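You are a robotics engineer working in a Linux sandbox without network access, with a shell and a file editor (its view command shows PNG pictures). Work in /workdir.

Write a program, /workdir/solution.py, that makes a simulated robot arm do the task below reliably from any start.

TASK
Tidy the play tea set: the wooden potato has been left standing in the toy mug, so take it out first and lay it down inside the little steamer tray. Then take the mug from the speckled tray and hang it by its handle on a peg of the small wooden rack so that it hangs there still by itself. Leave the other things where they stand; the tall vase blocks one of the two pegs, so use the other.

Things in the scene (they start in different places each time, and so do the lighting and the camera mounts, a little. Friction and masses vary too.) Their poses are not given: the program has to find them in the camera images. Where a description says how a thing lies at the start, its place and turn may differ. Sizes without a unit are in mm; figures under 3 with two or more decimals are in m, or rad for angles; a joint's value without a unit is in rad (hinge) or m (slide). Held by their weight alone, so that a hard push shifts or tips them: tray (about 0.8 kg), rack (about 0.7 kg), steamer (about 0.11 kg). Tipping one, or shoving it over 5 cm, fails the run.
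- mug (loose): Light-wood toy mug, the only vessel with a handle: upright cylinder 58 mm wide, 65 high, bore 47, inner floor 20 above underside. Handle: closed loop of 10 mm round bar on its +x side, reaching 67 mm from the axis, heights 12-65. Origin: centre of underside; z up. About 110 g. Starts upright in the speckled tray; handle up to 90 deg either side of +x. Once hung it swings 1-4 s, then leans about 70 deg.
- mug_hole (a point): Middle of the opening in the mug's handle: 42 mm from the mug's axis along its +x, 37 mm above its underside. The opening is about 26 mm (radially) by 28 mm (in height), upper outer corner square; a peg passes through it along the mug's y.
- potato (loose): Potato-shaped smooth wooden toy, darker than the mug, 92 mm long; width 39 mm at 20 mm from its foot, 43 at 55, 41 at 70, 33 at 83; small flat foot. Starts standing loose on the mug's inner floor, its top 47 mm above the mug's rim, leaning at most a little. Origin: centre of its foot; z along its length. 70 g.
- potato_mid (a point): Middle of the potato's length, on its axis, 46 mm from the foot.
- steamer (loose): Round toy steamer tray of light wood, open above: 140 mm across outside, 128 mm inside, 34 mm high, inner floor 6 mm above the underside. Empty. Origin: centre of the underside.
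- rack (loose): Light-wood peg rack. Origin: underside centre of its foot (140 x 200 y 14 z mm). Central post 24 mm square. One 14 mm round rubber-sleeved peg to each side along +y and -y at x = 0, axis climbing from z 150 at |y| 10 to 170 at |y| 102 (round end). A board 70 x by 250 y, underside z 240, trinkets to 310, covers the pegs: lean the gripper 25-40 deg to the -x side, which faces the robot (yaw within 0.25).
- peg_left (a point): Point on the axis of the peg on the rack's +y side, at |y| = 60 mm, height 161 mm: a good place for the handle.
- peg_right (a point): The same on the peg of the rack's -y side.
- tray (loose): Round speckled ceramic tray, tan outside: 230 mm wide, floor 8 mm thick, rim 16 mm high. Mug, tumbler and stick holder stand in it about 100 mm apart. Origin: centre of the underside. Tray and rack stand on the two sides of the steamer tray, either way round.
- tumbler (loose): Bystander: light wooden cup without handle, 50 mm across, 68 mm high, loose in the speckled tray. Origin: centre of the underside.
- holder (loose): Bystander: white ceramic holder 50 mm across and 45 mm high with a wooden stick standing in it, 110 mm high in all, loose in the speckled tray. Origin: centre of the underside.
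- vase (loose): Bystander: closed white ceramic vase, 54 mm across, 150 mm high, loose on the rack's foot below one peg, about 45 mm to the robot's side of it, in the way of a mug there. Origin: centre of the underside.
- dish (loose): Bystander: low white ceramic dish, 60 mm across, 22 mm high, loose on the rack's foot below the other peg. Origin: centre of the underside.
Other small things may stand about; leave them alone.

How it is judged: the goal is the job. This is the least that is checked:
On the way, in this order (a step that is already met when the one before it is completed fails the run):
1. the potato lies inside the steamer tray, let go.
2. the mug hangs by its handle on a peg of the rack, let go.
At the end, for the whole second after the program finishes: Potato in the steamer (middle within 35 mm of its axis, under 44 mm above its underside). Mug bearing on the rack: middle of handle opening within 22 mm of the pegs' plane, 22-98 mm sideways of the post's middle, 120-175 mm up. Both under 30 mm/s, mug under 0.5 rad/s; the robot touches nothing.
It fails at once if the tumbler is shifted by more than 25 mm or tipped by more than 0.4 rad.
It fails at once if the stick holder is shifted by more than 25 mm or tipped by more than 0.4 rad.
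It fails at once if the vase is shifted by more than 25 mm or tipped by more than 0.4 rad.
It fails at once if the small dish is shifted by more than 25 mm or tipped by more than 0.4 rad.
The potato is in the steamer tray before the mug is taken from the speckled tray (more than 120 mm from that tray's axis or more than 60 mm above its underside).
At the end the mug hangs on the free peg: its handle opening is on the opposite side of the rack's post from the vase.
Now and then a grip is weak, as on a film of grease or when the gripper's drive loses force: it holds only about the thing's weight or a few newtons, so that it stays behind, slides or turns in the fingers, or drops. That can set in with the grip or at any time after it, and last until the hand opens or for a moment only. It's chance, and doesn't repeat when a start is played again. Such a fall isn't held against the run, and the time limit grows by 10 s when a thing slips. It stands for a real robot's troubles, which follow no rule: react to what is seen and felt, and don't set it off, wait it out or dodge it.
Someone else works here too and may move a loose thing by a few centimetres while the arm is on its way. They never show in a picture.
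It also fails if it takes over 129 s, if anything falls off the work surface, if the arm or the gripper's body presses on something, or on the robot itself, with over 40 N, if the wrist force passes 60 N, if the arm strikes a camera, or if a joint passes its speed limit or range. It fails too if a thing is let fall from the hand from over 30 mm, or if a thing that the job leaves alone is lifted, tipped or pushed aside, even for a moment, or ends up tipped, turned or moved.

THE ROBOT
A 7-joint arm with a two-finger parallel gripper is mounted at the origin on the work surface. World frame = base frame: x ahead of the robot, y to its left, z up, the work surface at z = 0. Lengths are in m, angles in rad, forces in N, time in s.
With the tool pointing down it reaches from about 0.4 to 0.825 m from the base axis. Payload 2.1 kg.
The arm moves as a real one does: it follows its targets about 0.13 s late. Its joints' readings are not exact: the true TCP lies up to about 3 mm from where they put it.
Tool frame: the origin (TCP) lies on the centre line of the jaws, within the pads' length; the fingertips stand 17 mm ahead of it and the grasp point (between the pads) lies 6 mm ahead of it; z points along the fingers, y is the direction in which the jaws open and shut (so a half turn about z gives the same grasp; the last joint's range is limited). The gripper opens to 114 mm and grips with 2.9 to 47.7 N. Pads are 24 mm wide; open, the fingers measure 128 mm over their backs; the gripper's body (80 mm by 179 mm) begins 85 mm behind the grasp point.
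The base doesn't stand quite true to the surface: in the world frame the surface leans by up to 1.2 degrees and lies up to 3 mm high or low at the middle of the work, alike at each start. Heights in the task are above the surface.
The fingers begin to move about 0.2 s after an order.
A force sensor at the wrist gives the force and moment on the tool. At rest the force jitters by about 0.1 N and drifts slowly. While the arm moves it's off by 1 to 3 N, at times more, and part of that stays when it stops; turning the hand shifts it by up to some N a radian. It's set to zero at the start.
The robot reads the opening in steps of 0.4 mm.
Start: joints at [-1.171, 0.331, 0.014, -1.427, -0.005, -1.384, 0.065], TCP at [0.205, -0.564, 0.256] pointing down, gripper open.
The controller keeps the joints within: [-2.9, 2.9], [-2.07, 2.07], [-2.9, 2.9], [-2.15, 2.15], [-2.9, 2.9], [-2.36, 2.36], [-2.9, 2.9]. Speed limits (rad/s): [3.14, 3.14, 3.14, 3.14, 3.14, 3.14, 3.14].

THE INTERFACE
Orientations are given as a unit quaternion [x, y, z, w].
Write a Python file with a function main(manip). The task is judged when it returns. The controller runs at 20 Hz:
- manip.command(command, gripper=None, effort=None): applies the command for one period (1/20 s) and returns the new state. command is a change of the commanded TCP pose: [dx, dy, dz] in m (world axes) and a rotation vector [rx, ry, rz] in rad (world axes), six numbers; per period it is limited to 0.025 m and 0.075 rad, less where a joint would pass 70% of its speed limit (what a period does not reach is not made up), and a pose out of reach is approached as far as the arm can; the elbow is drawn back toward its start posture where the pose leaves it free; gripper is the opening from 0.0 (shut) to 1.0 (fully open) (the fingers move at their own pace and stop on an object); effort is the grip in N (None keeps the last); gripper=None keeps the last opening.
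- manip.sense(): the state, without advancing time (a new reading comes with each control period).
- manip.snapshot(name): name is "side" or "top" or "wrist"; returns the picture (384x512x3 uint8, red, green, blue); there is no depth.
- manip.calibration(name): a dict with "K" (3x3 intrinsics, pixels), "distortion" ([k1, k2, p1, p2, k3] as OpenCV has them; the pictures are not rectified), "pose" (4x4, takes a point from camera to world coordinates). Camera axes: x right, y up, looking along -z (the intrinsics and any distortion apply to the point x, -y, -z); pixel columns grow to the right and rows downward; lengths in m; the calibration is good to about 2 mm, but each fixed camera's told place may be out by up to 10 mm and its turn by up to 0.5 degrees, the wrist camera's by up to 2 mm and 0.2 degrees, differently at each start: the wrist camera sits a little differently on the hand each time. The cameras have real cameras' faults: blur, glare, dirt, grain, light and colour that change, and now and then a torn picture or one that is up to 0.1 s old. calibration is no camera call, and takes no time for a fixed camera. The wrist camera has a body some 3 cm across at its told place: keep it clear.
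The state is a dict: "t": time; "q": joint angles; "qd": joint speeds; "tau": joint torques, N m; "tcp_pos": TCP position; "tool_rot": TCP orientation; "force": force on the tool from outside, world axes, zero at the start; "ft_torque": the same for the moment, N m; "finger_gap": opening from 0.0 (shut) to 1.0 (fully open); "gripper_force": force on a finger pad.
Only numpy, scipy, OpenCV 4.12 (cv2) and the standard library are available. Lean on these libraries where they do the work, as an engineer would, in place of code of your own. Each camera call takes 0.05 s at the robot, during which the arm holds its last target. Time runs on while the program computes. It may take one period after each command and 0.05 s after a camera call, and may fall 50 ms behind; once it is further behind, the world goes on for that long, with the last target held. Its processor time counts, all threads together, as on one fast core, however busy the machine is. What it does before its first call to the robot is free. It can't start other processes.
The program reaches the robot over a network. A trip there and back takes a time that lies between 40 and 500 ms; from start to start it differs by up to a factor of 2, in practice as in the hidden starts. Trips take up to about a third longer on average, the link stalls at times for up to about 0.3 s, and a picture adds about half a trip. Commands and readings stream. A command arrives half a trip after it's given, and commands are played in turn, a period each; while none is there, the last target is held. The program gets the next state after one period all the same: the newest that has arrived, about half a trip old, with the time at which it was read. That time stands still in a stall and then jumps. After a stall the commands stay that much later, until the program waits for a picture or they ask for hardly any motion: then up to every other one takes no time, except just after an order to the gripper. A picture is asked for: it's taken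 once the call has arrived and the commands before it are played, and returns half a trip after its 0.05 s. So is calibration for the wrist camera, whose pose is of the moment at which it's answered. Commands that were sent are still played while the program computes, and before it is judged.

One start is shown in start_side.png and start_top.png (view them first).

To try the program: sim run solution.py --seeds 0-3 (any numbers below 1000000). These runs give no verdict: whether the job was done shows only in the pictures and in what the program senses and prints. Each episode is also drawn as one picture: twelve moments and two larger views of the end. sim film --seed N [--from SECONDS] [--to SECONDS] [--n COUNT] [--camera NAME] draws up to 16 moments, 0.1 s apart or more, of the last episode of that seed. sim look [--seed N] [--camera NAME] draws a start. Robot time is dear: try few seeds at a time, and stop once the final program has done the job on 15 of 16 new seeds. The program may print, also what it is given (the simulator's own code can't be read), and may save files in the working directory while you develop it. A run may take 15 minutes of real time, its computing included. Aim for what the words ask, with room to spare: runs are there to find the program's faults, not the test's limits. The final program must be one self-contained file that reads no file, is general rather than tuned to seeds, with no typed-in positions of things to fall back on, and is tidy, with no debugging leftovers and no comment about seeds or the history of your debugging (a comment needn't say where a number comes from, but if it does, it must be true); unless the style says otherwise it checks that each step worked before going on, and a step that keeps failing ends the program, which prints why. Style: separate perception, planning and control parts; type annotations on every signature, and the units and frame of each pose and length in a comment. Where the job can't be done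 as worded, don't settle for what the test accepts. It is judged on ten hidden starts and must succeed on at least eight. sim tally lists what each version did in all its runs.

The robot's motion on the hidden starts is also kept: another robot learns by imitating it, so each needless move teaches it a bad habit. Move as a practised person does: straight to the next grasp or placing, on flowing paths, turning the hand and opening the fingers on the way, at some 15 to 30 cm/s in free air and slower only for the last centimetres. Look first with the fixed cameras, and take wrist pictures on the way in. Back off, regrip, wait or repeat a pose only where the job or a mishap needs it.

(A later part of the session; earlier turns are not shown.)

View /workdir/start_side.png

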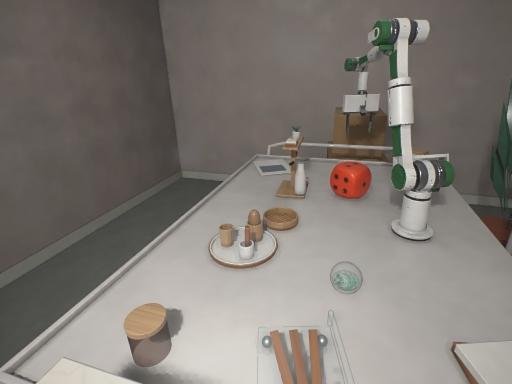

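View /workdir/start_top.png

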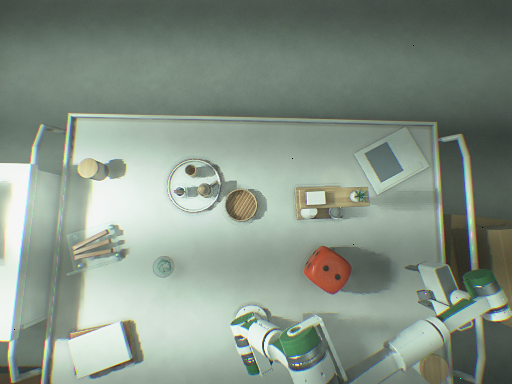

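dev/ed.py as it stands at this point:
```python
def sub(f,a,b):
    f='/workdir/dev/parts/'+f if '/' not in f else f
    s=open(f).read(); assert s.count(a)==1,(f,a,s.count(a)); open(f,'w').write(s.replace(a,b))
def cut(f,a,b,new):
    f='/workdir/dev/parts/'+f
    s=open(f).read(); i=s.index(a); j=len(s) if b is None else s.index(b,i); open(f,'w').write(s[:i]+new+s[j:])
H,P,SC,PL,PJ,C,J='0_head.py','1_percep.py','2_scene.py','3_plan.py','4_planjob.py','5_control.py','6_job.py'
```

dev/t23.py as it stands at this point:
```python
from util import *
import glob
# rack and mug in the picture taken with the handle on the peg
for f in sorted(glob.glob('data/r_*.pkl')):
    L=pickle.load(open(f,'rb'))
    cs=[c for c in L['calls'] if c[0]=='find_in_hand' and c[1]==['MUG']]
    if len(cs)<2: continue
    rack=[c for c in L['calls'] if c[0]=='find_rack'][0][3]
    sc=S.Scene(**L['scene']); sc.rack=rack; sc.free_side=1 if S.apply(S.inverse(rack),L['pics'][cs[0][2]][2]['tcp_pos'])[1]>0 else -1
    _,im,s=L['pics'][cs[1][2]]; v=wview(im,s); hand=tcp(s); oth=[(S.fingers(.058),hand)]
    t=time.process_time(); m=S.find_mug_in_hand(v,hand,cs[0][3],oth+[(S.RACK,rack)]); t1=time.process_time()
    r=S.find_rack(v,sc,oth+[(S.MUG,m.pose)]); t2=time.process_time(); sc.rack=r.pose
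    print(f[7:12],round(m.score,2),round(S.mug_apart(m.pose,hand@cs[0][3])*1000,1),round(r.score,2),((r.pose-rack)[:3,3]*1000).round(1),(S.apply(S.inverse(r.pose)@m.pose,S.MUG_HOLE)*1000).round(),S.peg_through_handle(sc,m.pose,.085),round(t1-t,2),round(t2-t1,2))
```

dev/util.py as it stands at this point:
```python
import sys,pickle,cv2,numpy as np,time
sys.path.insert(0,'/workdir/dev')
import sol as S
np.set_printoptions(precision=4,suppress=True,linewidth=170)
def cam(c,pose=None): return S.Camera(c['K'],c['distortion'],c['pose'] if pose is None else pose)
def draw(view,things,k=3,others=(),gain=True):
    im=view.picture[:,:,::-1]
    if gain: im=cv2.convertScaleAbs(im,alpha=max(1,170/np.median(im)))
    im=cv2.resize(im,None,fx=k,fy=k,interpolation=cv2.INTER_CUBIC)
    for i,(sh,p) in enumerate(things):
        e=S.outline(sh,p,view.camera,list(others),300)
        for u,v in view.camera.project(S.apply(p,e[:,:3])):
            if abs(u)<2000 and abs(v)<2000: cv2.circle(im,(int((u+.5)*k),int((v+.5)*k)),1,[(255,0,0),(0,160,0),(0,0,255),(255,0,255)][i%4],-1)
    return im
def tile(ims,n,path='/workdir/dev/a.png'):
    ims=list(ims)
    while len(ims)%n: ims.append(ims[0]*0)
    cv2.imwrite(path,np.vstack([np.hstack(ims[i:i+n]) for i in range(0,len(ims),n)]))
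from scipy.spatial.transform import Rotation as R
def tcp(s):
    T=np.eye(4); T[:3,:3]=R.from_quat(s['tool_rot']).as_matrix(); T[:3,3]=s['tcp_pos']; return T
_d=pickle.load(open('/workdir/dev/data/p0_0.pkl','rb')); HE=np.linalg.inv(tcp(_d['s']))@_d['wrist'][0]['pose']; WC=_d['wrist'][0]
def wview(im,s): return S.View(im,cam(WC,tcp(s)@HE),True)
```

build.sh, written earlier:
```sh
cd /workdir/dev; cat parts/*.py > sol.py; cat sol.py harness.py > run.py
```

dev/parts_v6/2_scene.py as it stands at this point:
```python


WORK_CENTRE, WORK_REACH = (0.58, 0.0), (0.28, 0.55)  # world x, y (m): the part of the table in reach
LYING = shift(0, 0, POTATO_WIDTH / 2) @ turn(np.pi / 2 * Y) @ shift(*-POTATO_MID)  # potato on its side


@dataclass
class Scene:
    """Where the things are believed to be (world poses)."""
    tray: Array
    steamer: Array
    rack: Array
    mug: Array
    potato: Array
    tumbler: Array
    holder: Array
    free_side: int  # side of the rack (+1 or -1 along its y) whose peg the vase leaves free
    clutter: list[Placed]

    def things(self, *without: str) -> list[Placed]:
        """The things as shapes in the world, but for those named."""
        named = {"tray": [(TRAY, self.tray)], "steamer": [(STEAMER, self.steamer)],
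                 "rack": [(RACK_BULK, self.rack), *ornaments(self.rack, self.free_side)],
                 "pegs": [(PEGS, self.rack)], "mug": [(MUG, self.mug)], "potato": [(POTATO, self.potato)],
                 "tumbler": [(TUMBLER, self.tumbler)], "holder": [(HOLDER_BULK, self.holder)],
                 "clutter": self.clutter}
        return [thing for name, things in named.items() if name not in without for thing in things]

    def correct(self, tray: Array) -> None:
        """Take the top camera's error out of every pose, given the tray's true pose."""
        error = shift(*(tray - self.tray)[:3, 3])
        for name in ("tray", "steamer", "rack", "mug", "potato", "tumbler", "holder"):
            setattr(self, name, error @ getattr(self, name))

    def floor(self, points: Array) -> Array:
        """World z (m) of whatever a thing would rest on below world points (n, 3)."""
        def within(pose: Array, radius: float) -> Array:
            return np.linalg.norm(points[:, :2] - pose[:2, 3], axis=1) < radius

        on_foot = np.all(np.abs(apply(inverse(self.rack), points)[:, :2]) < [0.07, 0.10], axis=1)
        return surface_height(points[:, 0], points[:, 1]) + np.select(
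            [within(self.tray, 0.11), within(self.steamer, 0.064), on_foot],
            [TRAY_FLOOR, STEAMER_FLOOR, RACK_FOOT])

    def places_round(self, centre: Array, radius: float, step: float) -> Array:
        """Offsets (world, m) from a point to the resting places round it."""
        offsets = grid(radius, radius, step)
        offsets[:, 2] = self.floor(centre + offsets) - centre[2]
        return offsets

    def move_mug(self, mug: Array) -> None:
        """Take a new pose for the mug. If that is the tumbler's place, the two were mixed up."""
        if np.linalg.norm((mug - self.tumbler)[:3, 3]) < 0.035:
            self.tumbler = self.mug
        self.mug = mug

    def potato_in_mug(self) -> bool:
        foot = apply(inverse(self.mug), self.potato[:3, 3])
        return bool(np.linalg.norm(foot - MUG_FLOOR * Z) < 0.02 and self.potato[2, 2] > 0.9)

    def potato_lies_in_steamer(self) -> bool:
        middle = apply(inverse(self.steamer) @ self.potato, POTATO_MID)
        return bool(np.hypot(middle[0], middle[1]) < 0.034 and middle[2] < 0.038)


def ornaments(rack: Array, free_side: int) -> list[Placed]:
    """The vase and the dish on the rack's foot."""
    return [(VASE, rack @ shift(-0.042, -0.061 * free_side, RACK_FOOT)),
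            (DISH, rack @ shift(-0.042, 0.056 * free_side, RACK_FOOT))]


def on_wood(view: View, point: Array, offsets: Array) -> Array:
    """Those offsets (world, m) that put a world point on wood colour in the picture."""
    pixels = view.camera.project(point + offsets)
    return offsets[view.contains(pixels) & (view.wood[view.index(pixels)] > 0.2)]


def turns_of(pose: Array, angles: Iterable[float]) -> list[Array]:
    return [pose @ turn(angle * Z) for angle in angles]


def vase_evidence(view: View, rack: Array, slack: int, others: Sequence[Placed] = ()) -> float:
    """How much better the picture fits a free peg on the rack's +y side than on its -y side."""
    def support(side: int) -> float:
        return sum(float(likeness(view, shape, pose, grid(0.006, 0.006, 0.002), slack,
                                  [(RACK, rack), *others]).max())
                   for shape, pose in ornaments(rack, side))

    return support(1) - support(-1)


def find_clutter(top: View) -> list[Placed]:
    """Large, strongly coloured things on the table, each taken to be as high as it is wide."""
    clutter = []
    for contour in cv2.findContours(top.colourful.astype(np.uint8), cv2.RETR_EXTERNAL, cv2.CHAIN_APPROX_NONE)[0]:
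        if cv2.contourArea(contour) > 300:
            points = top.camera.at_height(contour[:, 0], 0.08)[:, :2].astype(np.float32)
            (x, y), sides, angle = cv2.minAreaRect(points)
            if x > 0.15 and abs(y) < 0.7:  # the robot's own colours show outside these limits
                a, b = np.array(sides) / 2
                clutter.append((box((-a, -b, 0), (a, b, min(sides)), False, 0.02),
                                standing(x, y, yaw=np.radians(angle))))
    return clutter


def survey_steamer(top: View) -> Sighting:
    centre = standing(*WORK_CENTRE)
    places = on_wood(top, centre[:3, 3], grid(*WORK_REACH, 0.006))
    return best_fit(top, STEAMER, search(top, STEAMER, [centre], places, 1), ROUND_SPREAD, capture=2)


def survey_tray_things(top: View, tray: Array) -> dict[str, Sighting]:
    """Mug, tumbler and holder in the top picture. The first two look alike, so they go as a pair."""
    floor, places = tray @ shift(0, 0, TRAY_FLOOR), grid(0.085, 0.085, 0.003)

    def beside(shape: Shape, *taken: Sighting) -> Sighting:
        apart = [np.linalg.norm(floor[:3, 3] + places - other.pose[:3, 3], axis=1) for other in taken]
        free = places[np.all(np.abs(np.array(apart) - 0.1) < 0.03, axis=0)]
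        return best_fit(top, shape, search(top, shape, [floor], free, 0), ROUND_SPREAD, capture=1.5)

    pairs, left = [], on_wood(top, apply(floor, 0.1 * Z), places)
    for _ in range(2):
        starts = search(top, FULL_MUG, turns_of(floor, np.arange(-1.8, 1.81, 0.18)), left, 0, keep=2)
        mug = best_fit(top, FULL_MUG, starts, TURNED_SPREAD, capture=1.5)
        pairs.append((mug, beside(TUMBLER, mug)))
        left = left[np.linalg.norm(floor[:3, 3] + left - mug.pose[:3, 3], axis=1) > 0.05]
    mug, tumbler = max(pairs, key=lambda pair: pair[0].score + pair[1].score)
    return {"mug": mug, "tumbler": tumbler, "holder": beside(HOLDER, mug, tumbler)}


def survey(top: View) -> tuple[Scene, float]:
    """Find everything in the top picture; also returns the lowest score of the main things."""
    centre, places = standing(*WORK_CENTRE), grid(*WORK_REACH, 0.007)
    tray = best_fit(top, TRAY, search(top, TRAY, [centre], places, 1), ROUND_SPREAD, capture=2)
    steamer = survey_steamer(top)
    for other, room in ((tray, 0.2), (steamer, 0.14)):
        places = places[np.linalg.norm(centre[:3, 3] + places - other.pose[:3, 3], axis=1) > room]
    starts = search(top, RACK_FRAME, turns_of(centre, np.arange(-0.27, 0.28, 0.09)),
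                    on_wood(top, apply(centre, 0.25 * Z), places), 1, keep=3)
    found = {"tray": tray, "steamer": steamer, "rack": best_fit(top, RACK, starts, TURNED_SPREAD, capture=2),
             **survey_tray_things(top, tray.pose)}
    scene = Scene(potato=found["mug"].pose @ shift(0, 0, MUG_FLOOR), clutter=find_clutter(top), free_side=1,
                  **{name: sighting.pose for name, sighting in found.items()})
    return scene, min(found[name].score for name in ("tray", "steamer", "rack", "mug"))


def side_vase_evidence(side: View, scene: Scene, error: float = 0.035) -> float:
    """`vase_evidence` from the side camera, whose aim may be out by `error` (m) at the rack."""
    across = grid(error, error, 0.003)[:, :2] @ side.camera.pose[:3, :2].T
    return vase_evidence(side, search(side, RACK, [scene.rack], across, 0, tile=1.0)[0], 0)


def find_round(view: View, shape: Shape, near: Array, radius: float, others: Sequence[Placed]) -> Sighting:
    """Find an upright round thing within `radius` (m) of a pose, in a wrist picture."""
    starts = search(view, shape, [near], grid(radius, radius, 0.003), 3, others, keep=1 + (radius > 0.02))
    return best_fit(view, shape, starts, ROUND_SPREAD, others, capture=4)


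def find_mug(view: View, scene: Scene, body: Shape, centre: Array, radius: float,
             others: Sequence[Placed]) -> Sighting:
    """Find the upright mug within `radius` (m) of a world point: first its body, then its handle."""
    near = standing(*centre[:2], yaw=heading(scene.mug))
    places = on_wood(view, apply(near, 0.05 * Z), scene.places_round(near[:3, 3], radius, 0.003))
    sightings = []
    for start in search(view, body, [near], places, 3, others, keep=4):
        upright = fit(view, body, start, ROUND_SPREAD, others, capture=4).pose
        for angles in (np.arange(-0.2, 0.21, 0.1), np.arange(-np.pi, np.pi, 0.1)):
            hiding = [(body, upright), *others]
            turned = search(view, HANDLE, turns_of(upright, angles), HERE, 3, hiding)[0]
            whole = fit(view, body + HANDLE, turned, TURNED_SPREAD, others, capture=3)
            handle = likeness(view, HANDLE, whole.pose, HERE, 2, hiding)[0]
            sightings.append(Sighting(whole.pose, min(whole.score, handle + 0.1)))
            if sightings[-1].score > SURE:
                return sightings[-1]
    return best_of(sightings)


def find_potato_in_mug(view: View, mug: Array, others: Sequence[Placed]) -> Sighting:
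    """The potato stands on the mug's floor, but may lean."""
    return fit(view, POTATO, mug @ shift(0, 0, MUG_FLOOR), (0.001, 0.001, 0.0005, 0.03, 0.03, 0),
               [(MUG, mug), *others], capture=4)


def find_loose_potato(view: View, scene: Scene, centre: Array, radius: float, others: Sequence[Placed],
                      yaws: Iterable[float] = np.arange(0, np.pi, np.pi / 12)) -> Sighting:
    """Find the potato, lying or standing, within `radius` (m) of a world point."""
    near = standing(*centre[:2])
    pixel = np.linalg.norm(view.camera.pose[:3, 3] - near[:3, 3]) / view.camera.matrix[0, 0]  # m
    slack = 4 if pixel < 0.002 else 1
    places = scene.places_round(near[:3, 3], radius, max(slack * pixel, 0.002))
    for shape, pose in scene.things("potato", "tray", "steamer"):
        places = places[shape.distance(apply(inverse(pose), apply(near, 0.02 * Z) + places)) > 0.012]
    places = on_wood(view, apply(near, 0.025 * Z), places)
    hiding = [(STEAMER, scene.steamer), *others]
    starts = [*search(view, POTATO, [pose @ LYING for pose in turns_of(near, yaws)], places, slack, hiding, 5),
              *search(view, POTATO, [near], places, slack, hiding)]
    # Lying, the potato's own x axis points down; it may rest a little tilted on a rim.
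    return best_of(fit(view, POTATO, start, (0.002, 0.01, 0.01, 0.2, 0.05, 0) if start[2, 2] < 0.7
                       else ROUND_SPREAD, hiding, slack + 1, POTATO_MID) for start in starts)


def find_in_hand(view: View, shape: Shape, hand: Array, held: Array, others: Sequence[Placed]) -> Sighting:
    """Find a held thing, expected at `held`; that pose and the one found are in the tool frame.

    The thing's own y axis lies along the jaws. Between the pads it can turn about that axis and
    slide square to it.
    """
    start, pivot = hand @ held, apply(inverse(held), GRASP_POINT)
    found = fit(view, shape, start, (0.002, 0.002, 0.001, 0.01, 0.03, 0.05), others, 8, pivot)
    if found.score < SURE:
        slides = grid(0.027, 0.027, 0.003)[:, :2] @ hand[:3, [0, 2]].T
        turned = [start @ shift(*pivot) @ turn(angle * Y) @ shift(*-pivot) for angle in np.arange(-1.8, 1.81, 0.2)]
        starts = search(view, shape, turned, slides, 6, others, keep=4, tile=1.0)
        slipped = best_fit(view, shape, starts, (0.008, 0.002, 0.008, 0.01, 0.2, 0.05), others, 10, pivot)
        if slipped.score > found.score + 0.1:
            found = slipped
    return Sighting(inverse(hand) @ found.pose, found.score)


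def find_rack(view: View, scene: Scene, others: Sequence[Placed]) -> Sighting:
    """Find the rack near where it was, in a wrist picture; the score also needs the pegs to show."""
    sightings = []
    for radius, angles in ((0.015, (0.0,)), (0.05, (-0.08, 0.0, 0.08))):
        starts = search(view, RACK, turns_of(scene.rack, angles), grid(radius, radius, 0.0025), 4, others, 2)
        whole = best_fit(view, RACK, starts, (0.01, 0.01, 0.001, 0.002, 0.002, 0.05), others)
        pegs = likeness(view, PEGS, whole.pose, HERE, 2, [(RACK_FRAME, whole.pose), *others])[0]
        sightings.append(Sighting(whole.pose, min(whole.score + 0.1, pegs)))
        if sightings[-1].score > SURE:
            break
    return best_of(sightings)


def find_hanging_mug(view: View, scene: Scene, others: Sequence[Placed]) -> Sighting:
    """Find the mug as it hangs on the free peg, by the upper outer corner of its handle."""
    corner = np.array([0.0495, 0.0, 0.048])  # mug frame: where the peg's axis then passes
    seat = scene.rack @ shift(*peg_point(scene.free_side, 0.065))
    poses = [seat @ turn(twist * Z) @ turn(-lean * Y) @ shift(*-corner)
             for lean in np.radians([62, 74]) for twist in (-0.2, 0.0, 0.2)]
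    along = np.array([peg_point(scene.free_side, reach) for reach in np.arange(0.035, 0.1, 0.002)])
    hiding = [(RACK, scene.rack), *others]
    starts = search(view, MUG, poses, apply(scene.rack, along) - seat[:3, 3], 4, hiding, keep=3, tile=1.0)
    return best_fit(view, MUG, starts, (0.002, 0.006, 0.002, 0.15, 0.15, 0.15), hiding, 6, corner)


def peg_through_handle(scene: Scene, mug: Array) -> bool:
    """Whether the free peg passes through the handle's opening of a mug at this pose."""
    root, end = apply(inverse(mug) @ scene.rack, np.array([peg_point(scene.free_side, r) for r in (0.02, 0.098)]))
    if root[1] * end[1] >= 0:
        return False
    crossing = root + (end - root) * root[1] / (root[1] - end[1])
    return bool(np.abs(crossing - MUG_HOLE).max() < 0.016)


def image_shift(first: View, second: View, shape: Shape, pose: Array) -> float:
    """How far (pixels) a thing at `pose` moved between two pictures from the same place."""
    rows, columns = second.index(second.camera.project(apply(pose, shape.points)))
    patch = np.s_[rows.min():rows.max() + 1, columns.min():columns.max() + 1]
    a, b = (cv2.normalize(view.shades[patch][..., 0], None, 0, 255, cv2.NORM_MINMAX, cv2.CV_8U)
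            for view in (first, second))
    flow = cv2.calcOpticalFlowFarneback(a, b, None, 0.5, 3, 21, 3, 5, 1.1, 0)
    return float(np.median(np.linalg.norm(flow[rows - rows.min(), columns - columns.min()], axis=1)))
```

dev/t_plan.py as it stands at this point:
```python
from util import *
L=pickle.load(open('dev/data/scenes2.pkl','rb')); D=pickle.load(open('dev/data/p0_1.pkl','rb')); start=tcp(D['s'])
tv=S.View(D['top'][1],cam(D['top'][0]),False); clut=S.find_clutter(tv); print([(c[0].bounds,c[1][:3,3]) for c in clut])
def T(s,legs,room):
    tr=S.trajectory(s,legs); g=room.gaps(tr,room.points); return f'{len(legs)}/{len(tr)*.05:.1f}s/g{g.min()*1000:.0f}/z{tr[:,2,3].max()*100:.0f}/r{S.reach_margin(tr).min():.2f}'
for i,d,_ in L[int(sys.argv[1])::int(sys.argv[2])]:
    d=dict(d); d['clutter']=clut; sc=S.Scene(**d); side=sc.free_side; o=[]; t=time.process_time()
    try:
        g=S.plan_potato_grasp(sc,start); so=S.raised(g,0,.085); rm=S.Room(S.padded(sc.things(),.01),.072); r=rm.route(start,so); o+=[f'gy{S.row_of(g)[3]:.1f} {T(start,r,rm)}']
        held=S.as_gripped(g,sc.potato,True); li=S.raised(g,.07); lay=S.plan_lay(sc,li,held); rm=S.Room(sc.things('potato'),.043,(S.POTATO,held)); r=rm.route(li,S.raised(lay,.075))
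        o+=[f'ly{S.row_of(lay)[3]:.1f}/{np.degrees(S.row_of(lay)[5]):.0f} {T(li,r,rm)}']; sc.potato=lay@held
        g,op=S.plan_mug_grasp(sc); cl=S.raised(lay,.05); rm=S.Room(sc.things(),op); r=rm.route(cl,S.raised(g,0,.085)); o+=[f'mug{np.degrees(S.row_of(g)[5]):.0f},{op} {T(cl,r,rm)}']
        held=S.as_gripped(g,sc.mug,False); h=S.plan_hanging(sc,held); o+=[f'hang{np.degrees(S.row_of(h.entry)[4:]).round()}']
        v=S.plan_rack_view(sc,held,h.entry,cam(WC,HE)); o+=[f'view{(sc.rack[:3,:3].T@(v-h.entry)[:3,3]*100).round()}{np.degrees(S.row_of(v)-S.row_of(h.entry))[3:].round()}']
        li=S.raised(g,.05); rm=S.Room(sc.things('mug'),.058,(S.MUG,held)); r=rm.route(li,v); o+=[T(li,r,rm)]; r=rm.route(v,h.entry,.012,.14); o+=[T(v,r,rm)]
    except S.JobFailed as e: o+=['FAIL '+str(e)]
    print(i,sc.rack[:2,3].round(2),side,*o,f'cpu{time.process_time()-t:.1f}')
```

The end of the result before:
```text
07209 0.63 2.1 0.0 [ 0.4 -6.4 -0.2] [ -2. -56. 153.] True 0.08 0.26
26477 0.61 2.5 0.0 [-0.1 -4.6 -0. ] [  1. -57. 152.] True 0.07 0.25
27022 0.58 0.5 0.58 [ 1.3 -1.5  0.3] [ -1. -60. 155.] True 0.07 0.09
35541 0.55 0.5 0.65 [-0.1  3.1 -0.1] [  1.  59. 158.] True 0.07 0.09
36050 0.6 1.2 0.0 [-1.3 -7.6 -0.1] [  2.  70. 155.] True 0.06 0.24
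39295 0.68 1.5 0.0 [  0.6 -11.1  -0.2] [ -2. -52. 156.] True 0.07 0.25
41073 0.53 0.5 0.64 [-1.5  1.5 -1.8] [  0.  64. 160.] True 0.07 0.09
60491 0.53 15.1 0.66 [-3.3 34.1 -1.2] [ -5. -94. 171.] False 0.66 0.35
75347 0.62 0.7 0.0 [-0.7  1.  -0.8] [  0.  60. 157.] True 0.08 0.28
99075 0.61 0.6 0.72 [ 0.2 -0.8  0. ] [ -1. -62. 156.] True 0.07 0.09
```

```bash
cd /workdir/dev; python3 - <<'E'
from ed import *
sub(SC,'''    """Find the rack near where it was, in a wrist picture; the score also needs the pegs to show."""''','''    """Find the rack near where it was, in a wrist picture; the pegs have to fit too, unless hidden."""''')
sub(SC,'''        pegs = likeness(view, PEGS, whole.pose, HERE, 2, [(RACK_FRAME, whole.pose), *others])[0]
        sightings.append(Sighting(whole.pose, min(whole.score + 0.1, pegs)))''','''        pegs = likeness(view, PEGS, whole.pose, HERE, 2, [(RACK_FRAME, whole.pose), *others])[0]
        sightings.append(Sighting(whole.pose, min(whole.score + 0.1, pegs) if pegs > 0 else whole.score))''')
E
sh build.sh; python3 t23.py; cd ..; cat > dev/t_plan.py <<'E'
from util import *
L=pickle.load(open('dev/data/scenes2.pkl','rb')); D=pickle.load(open('dev/data/p0_1.pkl','rb')); start=tcp(D['s'])
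tv=S.View(D['top'][1],cam(D['top'][0]),False); clut=S.find_clutter(tv)
def T(s,legs,room):
    tr=S.trajectory(s,legs); g=room.gaps(tr,room.points); return f'{len(tr)*.05:.1f}s/g{g[6:].min()*1000:.0f}/z{tr[:,2,3].max()*100:.0f}'
sel=[L[int(k)] for k in sys.argv[2:]] if sys.argv[1]=='only' else L[int(sys.argv[1])::int(sys.argv[2])]
for i,d,_ in sel:
    d=dict(d); d['clutter']=clut; sc=S.Scene(**d); side=sc.free_side; o=[]; t=time.process_time()
    try:
        g=S.plan_potato_grasp(sc,start); so=S.raised(g,0,.085); rm=S.Room(S.padded(sc.things(),.012),.114); r=rm.route(start,so); o+=[f'gy{S.row_of(g)[3]:.1f} {T(start,r,rm)}']
        held=S.as_gripped(g,sc.potato,True); lay=S.plan_lay(sc,S.raised(g,.07),held); rm=S.Room(sc.things('potato'),.043,(S.POTATO,held)); r=rm.lift_and_route(g,.065,S.raised(lay,.075))
        o+=[f'ly{S.row_of(lay)[3]:.1f}/{np.degrees(S.row_of(lay)[5]):.0f} {T(g,r,rm)}']; sc.potato=lay@held
        g,op=S.plan_mug_grasp(sc,lay); rm=S.Room(sc.things(),op); r=rm.lift_and_route(lay,.045,S.raised(g,0,.085)); o+=[f'mug{np.degrees(S.row_of(g)[5]):.0f},{op} {T(lay,r,rm)}']
        held=S.as_gripped(g,sc.mug,False); h=S.plan_hanging(sc,held); o+=[f'hang{np.degrees(S.row_of(h.entry)[4:]).round()}']
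        v=S.plan_rack_view(sc,held,h.entry,cam(WC,HE)); o+=[f'view{(sc.rack[:3,:3].T@(v-h.entry)[:3,3]*100).round()}{np.degrees(S.row_of(v)-S.row_of(h.entry))[3:].round()}']
        rm=S.Room(sc.things('mug'),.058,(S.MUG,held)); r=rm.lift_and_route(g,.035,v); o+=[T(g,r,rm)]; r=rm.route(v,h.entry,.015,.14); o+=[T(v,r,rm)]
    except S.JobFailed as e: o+=['FAIL '+str(e)]
    print(i,sc.rack[:2,3].round(2),side,*o,f'cpu{time.process_time()-t:.1f}',flush=True)
E
nproc; for k in 0 1 2 3; do python3 dev/t_plan.py $k 4 > /tmp/p$k.txt & done; wait; cat /tmp/p[0-3].txt | sort -n
```

```text
07209 0.63 2.1 0.42 [ -4.8 -38.7  -0.5] [ -2. -23. 153.] True 0.08 0.26
26477 0.61 2.5 0.42 [  5.7 -43.1  -0.5] [  1. -18. 152.] False 0.08 0.26
27022 0.58 0.5 0.58 [ 1.3 -1.5  0.3] [ -1. -60. 155.] True 0.08 0.1
35541 0.55 0.5 0.65 [-0.1  3.1 -0.1] [  1.  59. 158.] True 0.07 0.1
36050 0.6 1.2 0.33 [-1.3 -7.6 -0.1] [  2.  70. 155.] True 0.07 0.25
39295 0.68 1.5 0.4 [ -4.5 -36.4  -0.6] [ -2. -26. 156.] True 0.07 0.32
41073 0.53 0.5 0.64 [-1.5  1.5 -1.8] [  0.  64. 160.] True 0.1 0.12
60491 0.53 15.1 0.66 [-3.3 34.1 -1.2] [ -5. -94. 171.] False 0.71 0.32
75347 0.62 0.7 0.31 [-0.7  1.  -0.8] [  0.  60. 157.] True 0.07 0.26
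99075 0.61 0.6 0.72 [ 0.2 -0.8  0. ] [ -1. -62. 156.] True 0.07 0.09
4
2 [0.62 0.28] 1 gy-0.9 2.9s/g0/z25 ly-0.9/35 2.4s/g3/z21 mug0,0.082 2.2s/g10/z14 hang[  8. -40.] view[-4.  3.  3.][0. 0. 0.] 3.1s/g19/z20 0.9s/g16/z19 cpu1.2
3 [ 0.57 -0.29] -1 gy0.8 3.7s/g40/z27 ly0.1/45 2.7s/g3/z18 mug0,0.082 1.8s/g9/z15 hang[ -8. -40.] view[-4. -3.  0.][0. 0. 0.] 3.9s/g19/z27 0.8s/g16/z15 cpu1.0
4 [0.59 0.18] -1 gy-0.1 2.2s/g50/z25 ly-0.1/45 2.6s/g3/z17 mug0,0.082 1.8s/g9/z14 hang[-16. -25.] view[-6. -0.  0.][-15. -12.  -6.] 2.9s/g20/z24 0.9s/g13/z17 cpu0.3
5 [ 0.51 -0.33] 1 gy0.6 3.4s/g39/z29 ly0.3/45 2.5s/g2/z18 mug0,0.082 1.9s/g9/z15 hang[ 15. -28.] view[-8. -0.  6.][15.  0. -6.] 2.4s/g21/z23 1.2s/g7/z23 cpu0.8
6 [0.61 0.3 ] -1 gy0.3 2.8s/g22/z25 ly-0.8/40 3.1s/g3/z18 mug0,0.082 1.4s/g9/z14 hang[ -8. -32.] view[-6.  0.  0.][-15.   0.   0.] 1.9s/g14/z17 0.9s/g16/z17 cpu0.4
7 [ 0.55 -0.24] 1 gy1.0 3.8s/g16/z28 ly0.2/45 2.6s/g3/z18 mug0,0.082 2.0s/g9/z15 hang[  8. -25.] view[-10.   0.   6.][15.  0.  0.] 2.4s/g18/z23 1.2s/g11/z23 cpu0.8
8 [0.56 0.22] -1 gy-0.9 2.6s/g29/z25 ly-0.9/40 2.4s/g3/z18 mug0,0.082 1.6s/g9/z14 hang[ -8. -25.] view[-8. -6.  9.][15. 12. -6.] 2.0s/g24/z26 1.6s/g11/z26 cpu0.9
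9 [ 0.53 -0.27] -1 gy-0.4 3.9s/g26/z28 ly-0.4/40 2.4s/g3/z22 mug0,0.082 2.0s/g9/z18 hang[ -8. -40.] view[-4. -3. -0.][0. 0. 0.] 4.2s/g16/z30 0.8s/g16/z15 cpu1.0
10 [0.61 0.19] -1 gy0.1 2.4s/g50/z25 ly0.1/45 2.6s/g3/z18 mug0,0.082 1.7s/g9/z14 hang[ -8. -25.] view[-6. -0. -0.][-15. -12.  -6.] 2.1s/g21/z20 0.9s/g13/z17 cpu0.3
11 [0.59 0.26] 1 gy0.7 2.2s/g25/z25 ly0.3/45 2.5s/g3/z18 mug0,0.082 1.6s/g9/z14 hang[  8. -40.] view[-4.  3.  3.][0. 0. 0.] 3.5s/g15/z28 0.9s/g16/z19 cpu1.0
12 [ 0.63 -0.19] 1 gy1.2 3.7s/g11/z25 ly0.5/45 2.6s/g3/z18 mug0,0.082 1.9s/g9/z15 hang[  8. -32.] view[-4.  0. -0.][15.  0. -6.] 2.2s/g20/z16 1.0s/g16/z16 cpu0.5
13 [ 0.63 -0.19] 1 gy1.2 3.5s/g16/z25 ly0.7/45 2.5s/g3/z18 mug0,0.082 1.9s/g9/z15 hang[ 15. -36.] view[-6.  3.  3.][ -0. -12.   6.] 1.6s/g21/z19 1.0s/g18/z19 cpu0.5
14 [ 0.53 -0.17] -1 gy0.9 4.0s/g28/z32 ly1.4/40 2.4s/g3/z18 mug0,0.082 2.5s/g9/z15 hang[ -8. -40.] view[-4. -3. -0.][-0.  0. -0.] 4.0s/g20/z32 0.8s/g16/z15 cpu0.7
15 [0.57 0.31] 1 gy-1.0 2.8s/g20/z25 ly-1.2/40 2.3s/g3/z17 mug0,0.082 1.7s/g9/z14 hang[  8. -40.] view[-4.  3.  3.][-0.  0. -0.] 3.7s/g15/z26 0.9s/g16/z19 cpu1.1
16 [ 0.56 -0.32] 1 gy1.2 3.3s/g50/z25 ly0.1/45 2.8s/g3/z18 mug0,0.082 1.7s/g9/z15 hang[ 15. -36.] view[-6. -0.  3.][ 15. -12.   6.] 2.2s/g15/z19 0.9s/g18/z19 cpu0.4
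17 [0.58 0.22] -1 gy-1.9 2.8s/g21/z25 ly-0.9/40 2.5s/g3/z17 mug0,0.082 1.9s/g9/z14 hang[ -8. -25.] view[-10.  -0.   3.][-30.   0.   0.] 2.2s/g17/z20 1.2s/g13/z20 cpu0.8
18 [ 0.56 -0.24] 1 gy-0.9 3.6s/g37/z27 ly-1.7/25 2.2s/g3/z18 mug0,0.082 2.8s/g14/z17 hang[  8. -25.] view[-6.  0. -0.][ 15. -12.   6.] 2.0s/g21/z20 0.9s/g13/z17 cpu0.9
19 [ 0.48 -0.31] -1 gy-0.5 3.6s/g40/z28 ly-0.5/40 2.5s/g3/z19 mug0,0.082 1.9s/g9/z15 hang[ -8. -32.] view[-4. -3.  0.][0. 0. 0.] 3.6s/g17/z26 0.8s/g16/z16 cpu0.7
20 [ 0.56 -0.19] 1 gy1.4 3.7s/g38/z26 ly1.4/40 2.2s/g3/z18 mug0,0.082 1.6s/g8/z15 hang[ 15. -25.] view[-10.  -0.   9.][15.  0. -6.] 2.4s/g20/z26 FAIL no free path for the arm cpu0.7
21 [0.57 0.31] 1 gy0.4 2.5s/g15/z25 ly-0.1/45 2.7s/g2/z22 mug0,0.082 1.9s/g9/z17 hang[  8. -40.] view[-4.  3.  3.][0. 0. 0.] 3.8s/g19/z26 0.9s/g16/z19 cpu1.3
22 [ 0.64 -0.08] -1 gy1.5 3.8s/g36/z25 ly1.5/35 2.2s/g3/z18 mug0,0.082 2.1s/g11/z15 hang[  0. -40.] view[-4. -3.  0.][0. 0. 0.] 3.4s/g16/z23 0.8s/g14/z15 cpu0.6
23 [0.56 0.29] 1 gy0.9 2.4s/g25/z25 ly-0.9/35 3.4s/g3/z19 mug0,0.082 1.6s/g11/z14 hang[  8. -40.] view[-4.  3.  3.][0. 0. 0.] 3.5s/g19/z29 0.9s/g16/z19 cpu1.2
24 [ 0.58 -0.27] 1 gy1.2 3.0s/g40/z25 ly0.3/45 2.7s/g3/z18 mug0,0.082 2.5s/g9/z15 hang[  8. -32.] view[-4.  0. -0.][15.  0. -6.] 2.9s/g21/z22 0.8s/g16/z16 cpu0.5
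25 [0.57 0.29] 1 gy0.3 2.2s/g50/z25 ly-0.3/45 2.8s/g3/z18 mug0,0.082 1.9s/g9/z14 hang[  8. -40.] view[-4.  3.  3.][0. 0. 0.] 3.8s/g17/z21 0.9s/g16/z19 cpu1.1
26 [0.65 0.15] 1 gy-1.4 2.4s/g22/z25 ly-0.7/40 2.4s/g3/z17 mug0,0.082 1.5s/g9/z14 hang[  8. -32.] view[-6. -0. -0.][0. 0. 0.] 2.5s/g17/z17 0.9s/g16/z17 cpu0.5
27 [ 0.51 -0.31] 1 gy-0.2 4.1s/g42/z27 ly-0.2/40 2.4s/g3/z22 mug0,0.082 2.0s/g9/z18 hang[ 15. -25.] view[-10.  -0.   6.][15.  0. -6.] 3.0s/g16/z23 1.4s/g10/z23 cpu0.7
28 [0.54 0.33] 1 gy1.2 2.7s/g14/z25 ly-0.0/45 2.9s/g3/z19 mug0,0.082 1.6s/g9/z14 hang[  8. -40.] view[-4.  3.  3.][0. 0. 0.] 3.4s/g19/z21 0.9s/g16/z19 cpu1.0
29 [0.67 0.14] 1 gy0.2 2.1s/g50/z25 ly-0.9/40 3.0s/g3/z18 mug0,0.082 2.2s/g9/z14 hang[  8. -40.] view[-4.  3.  3.][0. 0. 0.] 3.2s/g19/z21 0.9s/g16/z19 cpu1.0
30 [0.54 0.32] -1 gy0.0 2.0s/g28/z25 ly0.0/45 2.6s/g3/z19 mug0,0.082 1.8s/g9/z15 hang[ -8. -25.] view[-6. -0. -0.][-15. -12.  -6.] 3.0s/g11/z22 0.9s/g13/z17 cpu0.5
31 [ 0.62 -0.24] -1 gy1.1 3.2s/g46/z25 ly1.4/40 2.3s/g3/z18 mug0,0.082 2.8s/g9/z15 hang[ -8. -40.] view[-4. -3. -0.][0. 0. 0.] 3.2s/g20/z23 0.8s/g16/z15 cpu0.5
32 [ 0.53 -0.22] 1 gy0.8 3.7s/g15/z29 ly0.2/45 2.6s/g3/z18 mug0,0.082 1.7s/g9/z15 hang[  8. -22.] view[-10.  -0.   9.][15.  0. -6.] 2.3s/g18/z26 FAIL no free path for the arm cpu0.7
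33 [ 0.53 -0.3 ] -1 gy0.5 3.4s/g37/z29 ly0.3/45 2.5s/g3/z18 mug0,0.082 1.6s/g9/z15 hang[ -8. -40.] view[-4. -3.  0.][0. 0. 0.] 3.3s/g15/z23 0.8s/g16/z15 cpu0.5
34 [0.59 0.33] 1 gy0.7 2.5s/g27/z25 ly-0.0/45 2.8s/g3/z19 mug0,0.082 2.1s/g9/z14 hang[  8. -40.] view[-4.  3.  3.][0. 0. 0.] 3.4s/g15/z21 0.9s/g16/z19 cpu0.7
35 [ 0.58 -0.31] 1 gy-0.3 3.7s/g46/z25 ly-0.3/40 2.5s/g3/z18 mug0,0.082 1.8s/g9/z15 hang[  8. -40.] view[-4.  3.  3.][0. 0. 6.] 2.7s/g20/z19 0.9s/g16/z19 cpu0.4
36 [0.64 0.24] 1 gy1.0 2.5s/g12/z25 ly-0.5/45 3.0s/g3/z21 mug0,0.082 1.8s/g10/z15 hang[  8. -40.] view[-4.  3.  3.][0. 0. 0.] 3.1s/g15/z21 0.9s/g16/z19 cpu0.7
37 [ 0.46 -0.24] -1 gy0.8 3.9s/g27/z34 ly0.3/45 2.6s/g3/z18 mug0,0.082 2.0s/g9/z15 hang[ -1. -40.] view[-4. -3. -0.][0. 0. 0.] 4.5s/g23/z34 0.8s/g14/z15 cpu0.7
38 [0.66 0.1 ] -1 gy0.7 2.2s/g13/z25 ly-1.0/35 3.1s/g3/z22 mug0,0.082 1.9s/g12/z17 hang[ -8. -32.] view[-4. -3.  0.][ 0. 12.  0.] 1.3s/g18/z16 0.9s/g16/z16 cpu0.6
39 [ 0.54 -0.15] -1 gy1.1 4.0s/g23/z30 ly1.7/40 2.4s/g2/z18 mug0,0.082 2.5s/g9/z15 hang[ -8. -25.] view[-4. -6. -0.][-0.  0. -6.] 4.0s/g16/z29 1.0s/g13/z17 cpu0.7
40 [ 0.5  -0.29] -1 gy-0.5 3.7s/g44/z28 ly-0.3/45 2.6s/g3/z19 mug0,0.082 1.9s/g10/z15 hang[ -8. -32.] view[-4. -3. -0.][-0.  0.  0.] 3.8s/g14/z27 0.8s/g16/z16 cpu0.7
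41 [0.53 0.31] -1 gy-1.0 2.8s/g37/z25 ly-1.0/40 2.3s/g3/z17 mug0,0.082 2.6s/g9/z14 hang[ -8. -25.] view[-12.   0.   6.][-30.   0.   0.] 2.7s/g20/z23 1.4s/g13/z23 cpu0.4
42 [0.56 0.26] 1 gy0.4 2.5s/g28/z25 ly0.3/45 2.6s/g3/z19 mug0,0.082 1.5s/g9/z14 hang[  8. -28.] view[-6.  0.  0.][0. 0. 0.] 2.8s/g16/z22 0.9s/g16/z17 cpu0.5
43 [0.69 0.15] 1 gy-0.2 2.1s/g33/z25 ly-0.2/40 2.5s/g3/z20 mug0,0.082 1.9s/g9/z16 hang[  8. -32.] view[-6.  0.  0.][ 0.  0. -0.] 3.4s/g24/z21 0.9s/g16/z17 cpu0.6
44 [0.53 0.32] 1 gy0.7 2.2s/g24/z25 ly-0.0/45 2.8s/g3/z17 mug0,0.082 1.8s/g9/z14 hang[  8. -32.] view[-6.  0. -0.][-0.  0.  0.] 3.4s/g3/z24 0.9s/g16/z17 cpu0.5
45 [0.56 0.2 ] 1 gy0.6 2.1s/g40/z25 ly0.4/45 2.5s/g3/z21 mug0,0.082 1.9s/g9/z17 hang[  8. -25.] view[-4.  3. -0.][  0. -12.  -6.] 3.9s/g16/z25 0.8s/g13/z18 cpu0.6
46 [0.61 0.32] 1 gy0.6 2.2s/g20/z25 ly0.2/45 2.6s/g2/z17 mug0,0.082 1.9s/g9/z14 hang[  8. -40.] view[-4.  3.  3.][0. 0. 0.] 3.3s/g21/z23 0.9s/g16/z19 cpu1.0
47 [0.62 0.23] 1 gy0.2 2.0s/g26/z25 ly0.2/45 2.6s/g3/z22 mug0,0.072 2.0s/g12/z17 hang[  8. -40.] view[-4.  3.  3.][-0.  0.  0.] 4.4s/g23/z31 0.9s/g16/z19 cpu1.2
48 [0.5  0.34] 1 gy0.0 1.9s/g31/z25 ly0.0/45 2.6s/g3/z21 mug0,0.082 1.9s/g9/z16 hang[  8. -36.] view[-4.  3.  3.][0. 0. 0.] 4.5s/g3/z31 0.9s/g16/z20 cpu0.6
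49 [0.53 0.23] 1 gy0.1 2.0s/g11/z25 ly0.1/45 2.6s/g3/z22 mug0,0.082 2.0s/g9/z17 hang[  8. -25.] view[-4.  3. -0.][ -0. -12.  -6.] 3.8s/g24/z25 0.8s/g13/z18 cpu0.6
50 [0.65 0.22] -1 gy0.5 2.1s/g29/z25 ly-0.2/45 2.8s/g3/z18 mug0,0.082 1.6s/g9/z14 hang[ -8. -32.] view[-4. -3.  0.][0. 0. 0.] 1.6s/g19/z16 0.8s/g16/z17 cpu0.2
51 [ 0.68 -0.15] 1 gy-0.8 3.5s/g30/z25 ly-1.2/40 2.4s/g3/z22 mug0,0.082 2.0s/g9/z17 hang[  8. -32.] view[-6. -0. -0.][0. 0. 0.] 1.5s/g19/z16 0.9s/g16/z16 cpu0.5
52 [ 0.6 -0.3] -1 gy0.9 3.3s/g49/z25 ly0.4/45 2.6s/g3/z18 mug0,0.082 1.8s/g9/z15 hang[  0. -40.] view[-4. -3.  0.][0. 0. 0.] 3.1s/g21/z21 0.8s/g14/z15 cpu0.5
53 [ 0.55 -0.28] -1 gy0.9 3.4s/g25/z27 ly0.2/45 2.7s/g3/z18 mug0,0.082 1.8s/g9/z15 hang[ -8. -40.] view[-4. -3.  0.][0. 0. 0.] 3.4s/g22/z23 0.8s/g16/z15 cpu0.6
54 [ 0.49 -0.23] -1 gy0.8 3.9s/g28/z34 ly0.3/45 2.6s/g3/z18 mug0,0.082 1.6s/g9/z15 hang[ -1. -36.] view[-4. -3. -0.][ 0.  0. -0.] 4.0s/g2/z29 0.8s/g14/z16 cpu0.6
55 [ 0.47 -0.29] -1 gy0.5 3.6s/g27/z34 ly0.5/40 2.4s/g3/z18 mug0,0.082 1.4s/g8/z15 hang[ -1. -36.] view[-4. -3. -0.][-0.  0.  0.] 3.6s/g16/z27 0.8s/g14/z16 cpu0.6
56 [0.61 0.19] -1 gy0.0 2.0s/g39/z25 ly0.0/45 2.6s/g3/z20 mug0,0.082 1.9s/g9/z16 hang[ -8. -28.] view[-4. -3.  0.][15. 12. -6.] 2.4s/g24/z20 1.2s/g17/z17 cpu0.4
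57 [0.53 0.17] -1 gy-0.0 2.2s/g50/z25 ly-0.0/45 2.6s/g3/z17 mug0,0.082 1.8s/g9/z14 FAIL the free peg is out of the arm's reach cpu0.1
58 [ 0.7  -0.14] -1 gy1.0 3.1s/g44/z25 ly1.0/35 2.2s/g3/z18 mug0,0.082 1.5s/g10/z15 hang[ -8. -32.] view[-4. -3.  0.][ 0.  0. -0.] 2.2s/g17/z16 0.8s/g16/z16 cpu0.4
59 [ 0.53 -0.28] -1 gy-0.6 3.7s/g44/z28 ly0.1/45 2.8s/g3/z18 mug0,0.082 1.8s/g9/z15 hang[ -8. -40.] view[-4. -3. -0.][-0.  0. -0.] 3.7s/g15/z27 0.8s/g16/z15 cpu0.8
60 [ 0.6 -0.3] -1 gy1.2 3.8s/g50/z25 ly-0.2/45 3.0s/g3/z18 mug0,0.082 1.7s/g9/z15 hang[ -8. -40.] view[-4. -3.  0.][0. 0. 0.] 4.0s/g18/z20 0.8s/g16/z15 cpu0.8
61 [ 0.6  -0.23] 1 gy-0.3 4.0s/g16/z27 ly-0.3/40 2.4s/g3/z22 mug0,0.082 2.0s/g9/z18 hang[ 15. -36.] view[-6.  0.  3.][ 15. -12.   6.] 2.8s/g18/z19 0.9s/g18/z19 cpu0.6
62 [ 0.66 -0.2 ] -1 gy-0.2 4.0s/g50/z29 ly-0.0/40 2.5s/g3/z20 mug0,0.082 1.9s/g9/z17 hang[  0. -40.] view[-4. -3. -0.][0. 0. 0.] 3.6s/g23/z22 0.8s/g14/z15 cpu0.6
63 [ 0.55 -0.26] -1 gy0.7 3.6s/g38/z29 ly0.6/45 2.5s/g3/z18 mug0,0.082 1.7s/g9/z15 hang[ -8. -40.] view[-4. -3. -0.][0. 0. 0.] 3.6s/g23/z28 0.8s/g16/z15 cpu0.6
64 [ 0.61 -0.16] 1 gy-0.8 3.4s/g39/z25 ly-1.5/35 2.3s/g3/z18 mug0,0.082 2.4s/g11/z15 hang[  8. -32.] view[-4.  0.  0.][ 15. -12.   6.] 1.5s/g22/z19 0.8s/g16/z16 cpu0.8
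65 [ 0.61 -0.32] -1 gy-0.1 4.0s/g50/z27 ly-0.1/45 2.5s/g3/z18 mug0,0.082 1.9s/g9/z15 hang[ -8. -40.] view[-4. -3.  0.][ 0.  0. -0.] 4.1s/g16/z23 0.8s/g16/z15 cpu0.8
66 [ 0.54 -0.29] 1 gy0.9 3.8s/g40/z27 ly0.4/45 2.6s/g3/z18 mug0,0.082 2.1s/g9/z15 hang[ 15. -32.] view[-8.  0.  3.][15.  0. -6.] 3.1s/g17/z23 1.1s/g15/z19 cpu0.5
67 [ 0.56 -0.25] 1 gy0.8 3.7s/g19/z28 ly0.5/45 2.5s/g2/z18 mug0,0.082 1.9s/g9/z15 hang[  8. -28.] view[-10.  -0.   6.][15.  0.  0.] 2.4s/g24/z23 1.2s/g11/z23 cpu0.7
68 [0.69 0.15] 1 gy0.2 2.1s/g50/z25 ly1.5/45 2.8s/g3/z19 mug0,0.082 2.4s/g9/z16 hang[  0. -36.] view[-4.  3.  0.][0. 0. 0.] 3.1s/g24/z21 0.8s/g14/z16 cpu0.6
69 [0.69 0.16] 1 gy0.5 2.1s/g28/z25 ly1.2/45 2.5s/g3/z21 mug0,0.082 2.0s/g9/z17 hang[  8. -32.] view[-6. -0.  0.][0. 0. 0.] 3.1s/g7/z20 0.9s/g16/z17 cpu0.7
70 [0.5  0.29] 1 gy0.1 2.5s/g50/z25 ly0.1/45 2.5s/g3/z18 mug0,0.082 1.5s/g9/z14 hang[  8. -22.] view[-6. -0. -0.][  0. -12.  -6.] 3.2s/g15/z25 0.9s/g9/z18 cpu0.3
71 [0.6  0.33] -1 gy-1.1 2.8s/g34/z25 ly-0.8/40 2.3s/g3/z17 mug0,0.082 1.6s/g9/z14 hang[ -8. -32.] view[-6. -0.  0.][-15.   0.  -0.] 1.7s/g18/z17 0.9s/g16/z17 cpu0.3
72 [ 0.55 -0.27] 1 gy0.9 3.4s/g50/z27 ly0.2/45 2.7s/g3/z18 mug0,0.082 1.6s/g9/z15 hang[  8. -28.] view[-8.  0.  6.][15.  0.  0.] 2.1s/g13/z23 1.2s/g9/z23 cpu0.6
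73 [ 0.49 -0.32] -1 gy-0.8 3.4s/g13/z29 ly-0.8/40 2.3s/g3/z18 mug0,0.082 2.0s/g9/z15 hang[ -8. -40.] view[-4. -3.  0.][ 0.  0. -0.] 3.8s/g14/z33 0.8s/g16/z15 cpu0.7
74 [ 0.51 -0.32] -1 gy-0.3 3.8s/g41/z28 ly-0.3/40 2.5s/g3/z18 mug0,0.082 1.9s/g9/z15 hang[ -8. -40.] view[-4. -3. -0.][0. 0. 0.] 4.2s/g21/z29 0.8s/g16/z15 cpu0.6
75 [0.64 0.27] -1 gy0.5 2.1s/g40/z25 ly1.4/40 2.5s/g3/z17 mug0,0.082 1.6s/g9/z14 hang[ -8. -32.] view[-4. -3. -0.][ 0. 12.  0.] 2.0s/g18/z17 0.8s/g16/z17 cpu0.3
76 [0.62 0.27] 1 gy-0.9 2.9s/g37/z25 ly-0.9/35 2.2s/g3/z17 mug0,0.082 1.5s/g10/z14 hang[  8. -40.] view[-4.  3.  3.][-0.  0.  0.] 2.9s/g20/z21 0.9s/g16/z19 cpu0.9
77 [ 0.56 -0.31] -1 gy1.4 3.6s/g15/z25 ly0.3/45 2.7s/g3/z18 mug0,0.082 1.7s/g9/z15 hang[ -8. -40.] view[-4. -3. -0.][0. 0. 0.] 3.7s/g21/z24 0.8s/g16/z15 cpu0.7
78 [ 0.47 -0.29] 1 gy-0.3 3.9s/g38/z32 ly-0.3/40 2.5s/g3/z21 mug0,0.082 2.0s/g9/z17 hang[ 16. -25.] view[-10.  -0.   6.][15.  0. -6.] 3.0s/g16/z26 1.4s/g13/z23 cpu0.8
79 [ 0.46 -0.25] -1 gy0.8 3.9s/g27/z33 ly0.2/45 2.7s/g3/z18 mug0,0.082 1.7s/g9/z15 hang[ -1. -25.] view[-4. -3.  0.][-0.  0. -6.] 3.8s/g21/z27 0.8s/g15/z17 cpu0.6
80 [ 0.6  -0.29] 1 gy0.8 3.7s/g50/z25 ly-0.2/40 2.8s/g3/z18 mug0,0.082 1.7s/g9/z15 hang[ 15. -40.] view[-6.  0. -0.][0. 0. 6.] 2.2s/g13/z16 0.9s/g18/z16 cpu0.6
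81 [ 0.49 -0.32] 1 gy-0.2 4.0s/g27/z28 ly-0.2/40 2.4s/g3/z22 mug0,0.082 2.0s/g9/z17 hang[ 16. -28.] view[-8.  0.  6.][15.  0. -6.] 3.1s/g16/z23 1.2s/g12/z23 cpu0.6
```

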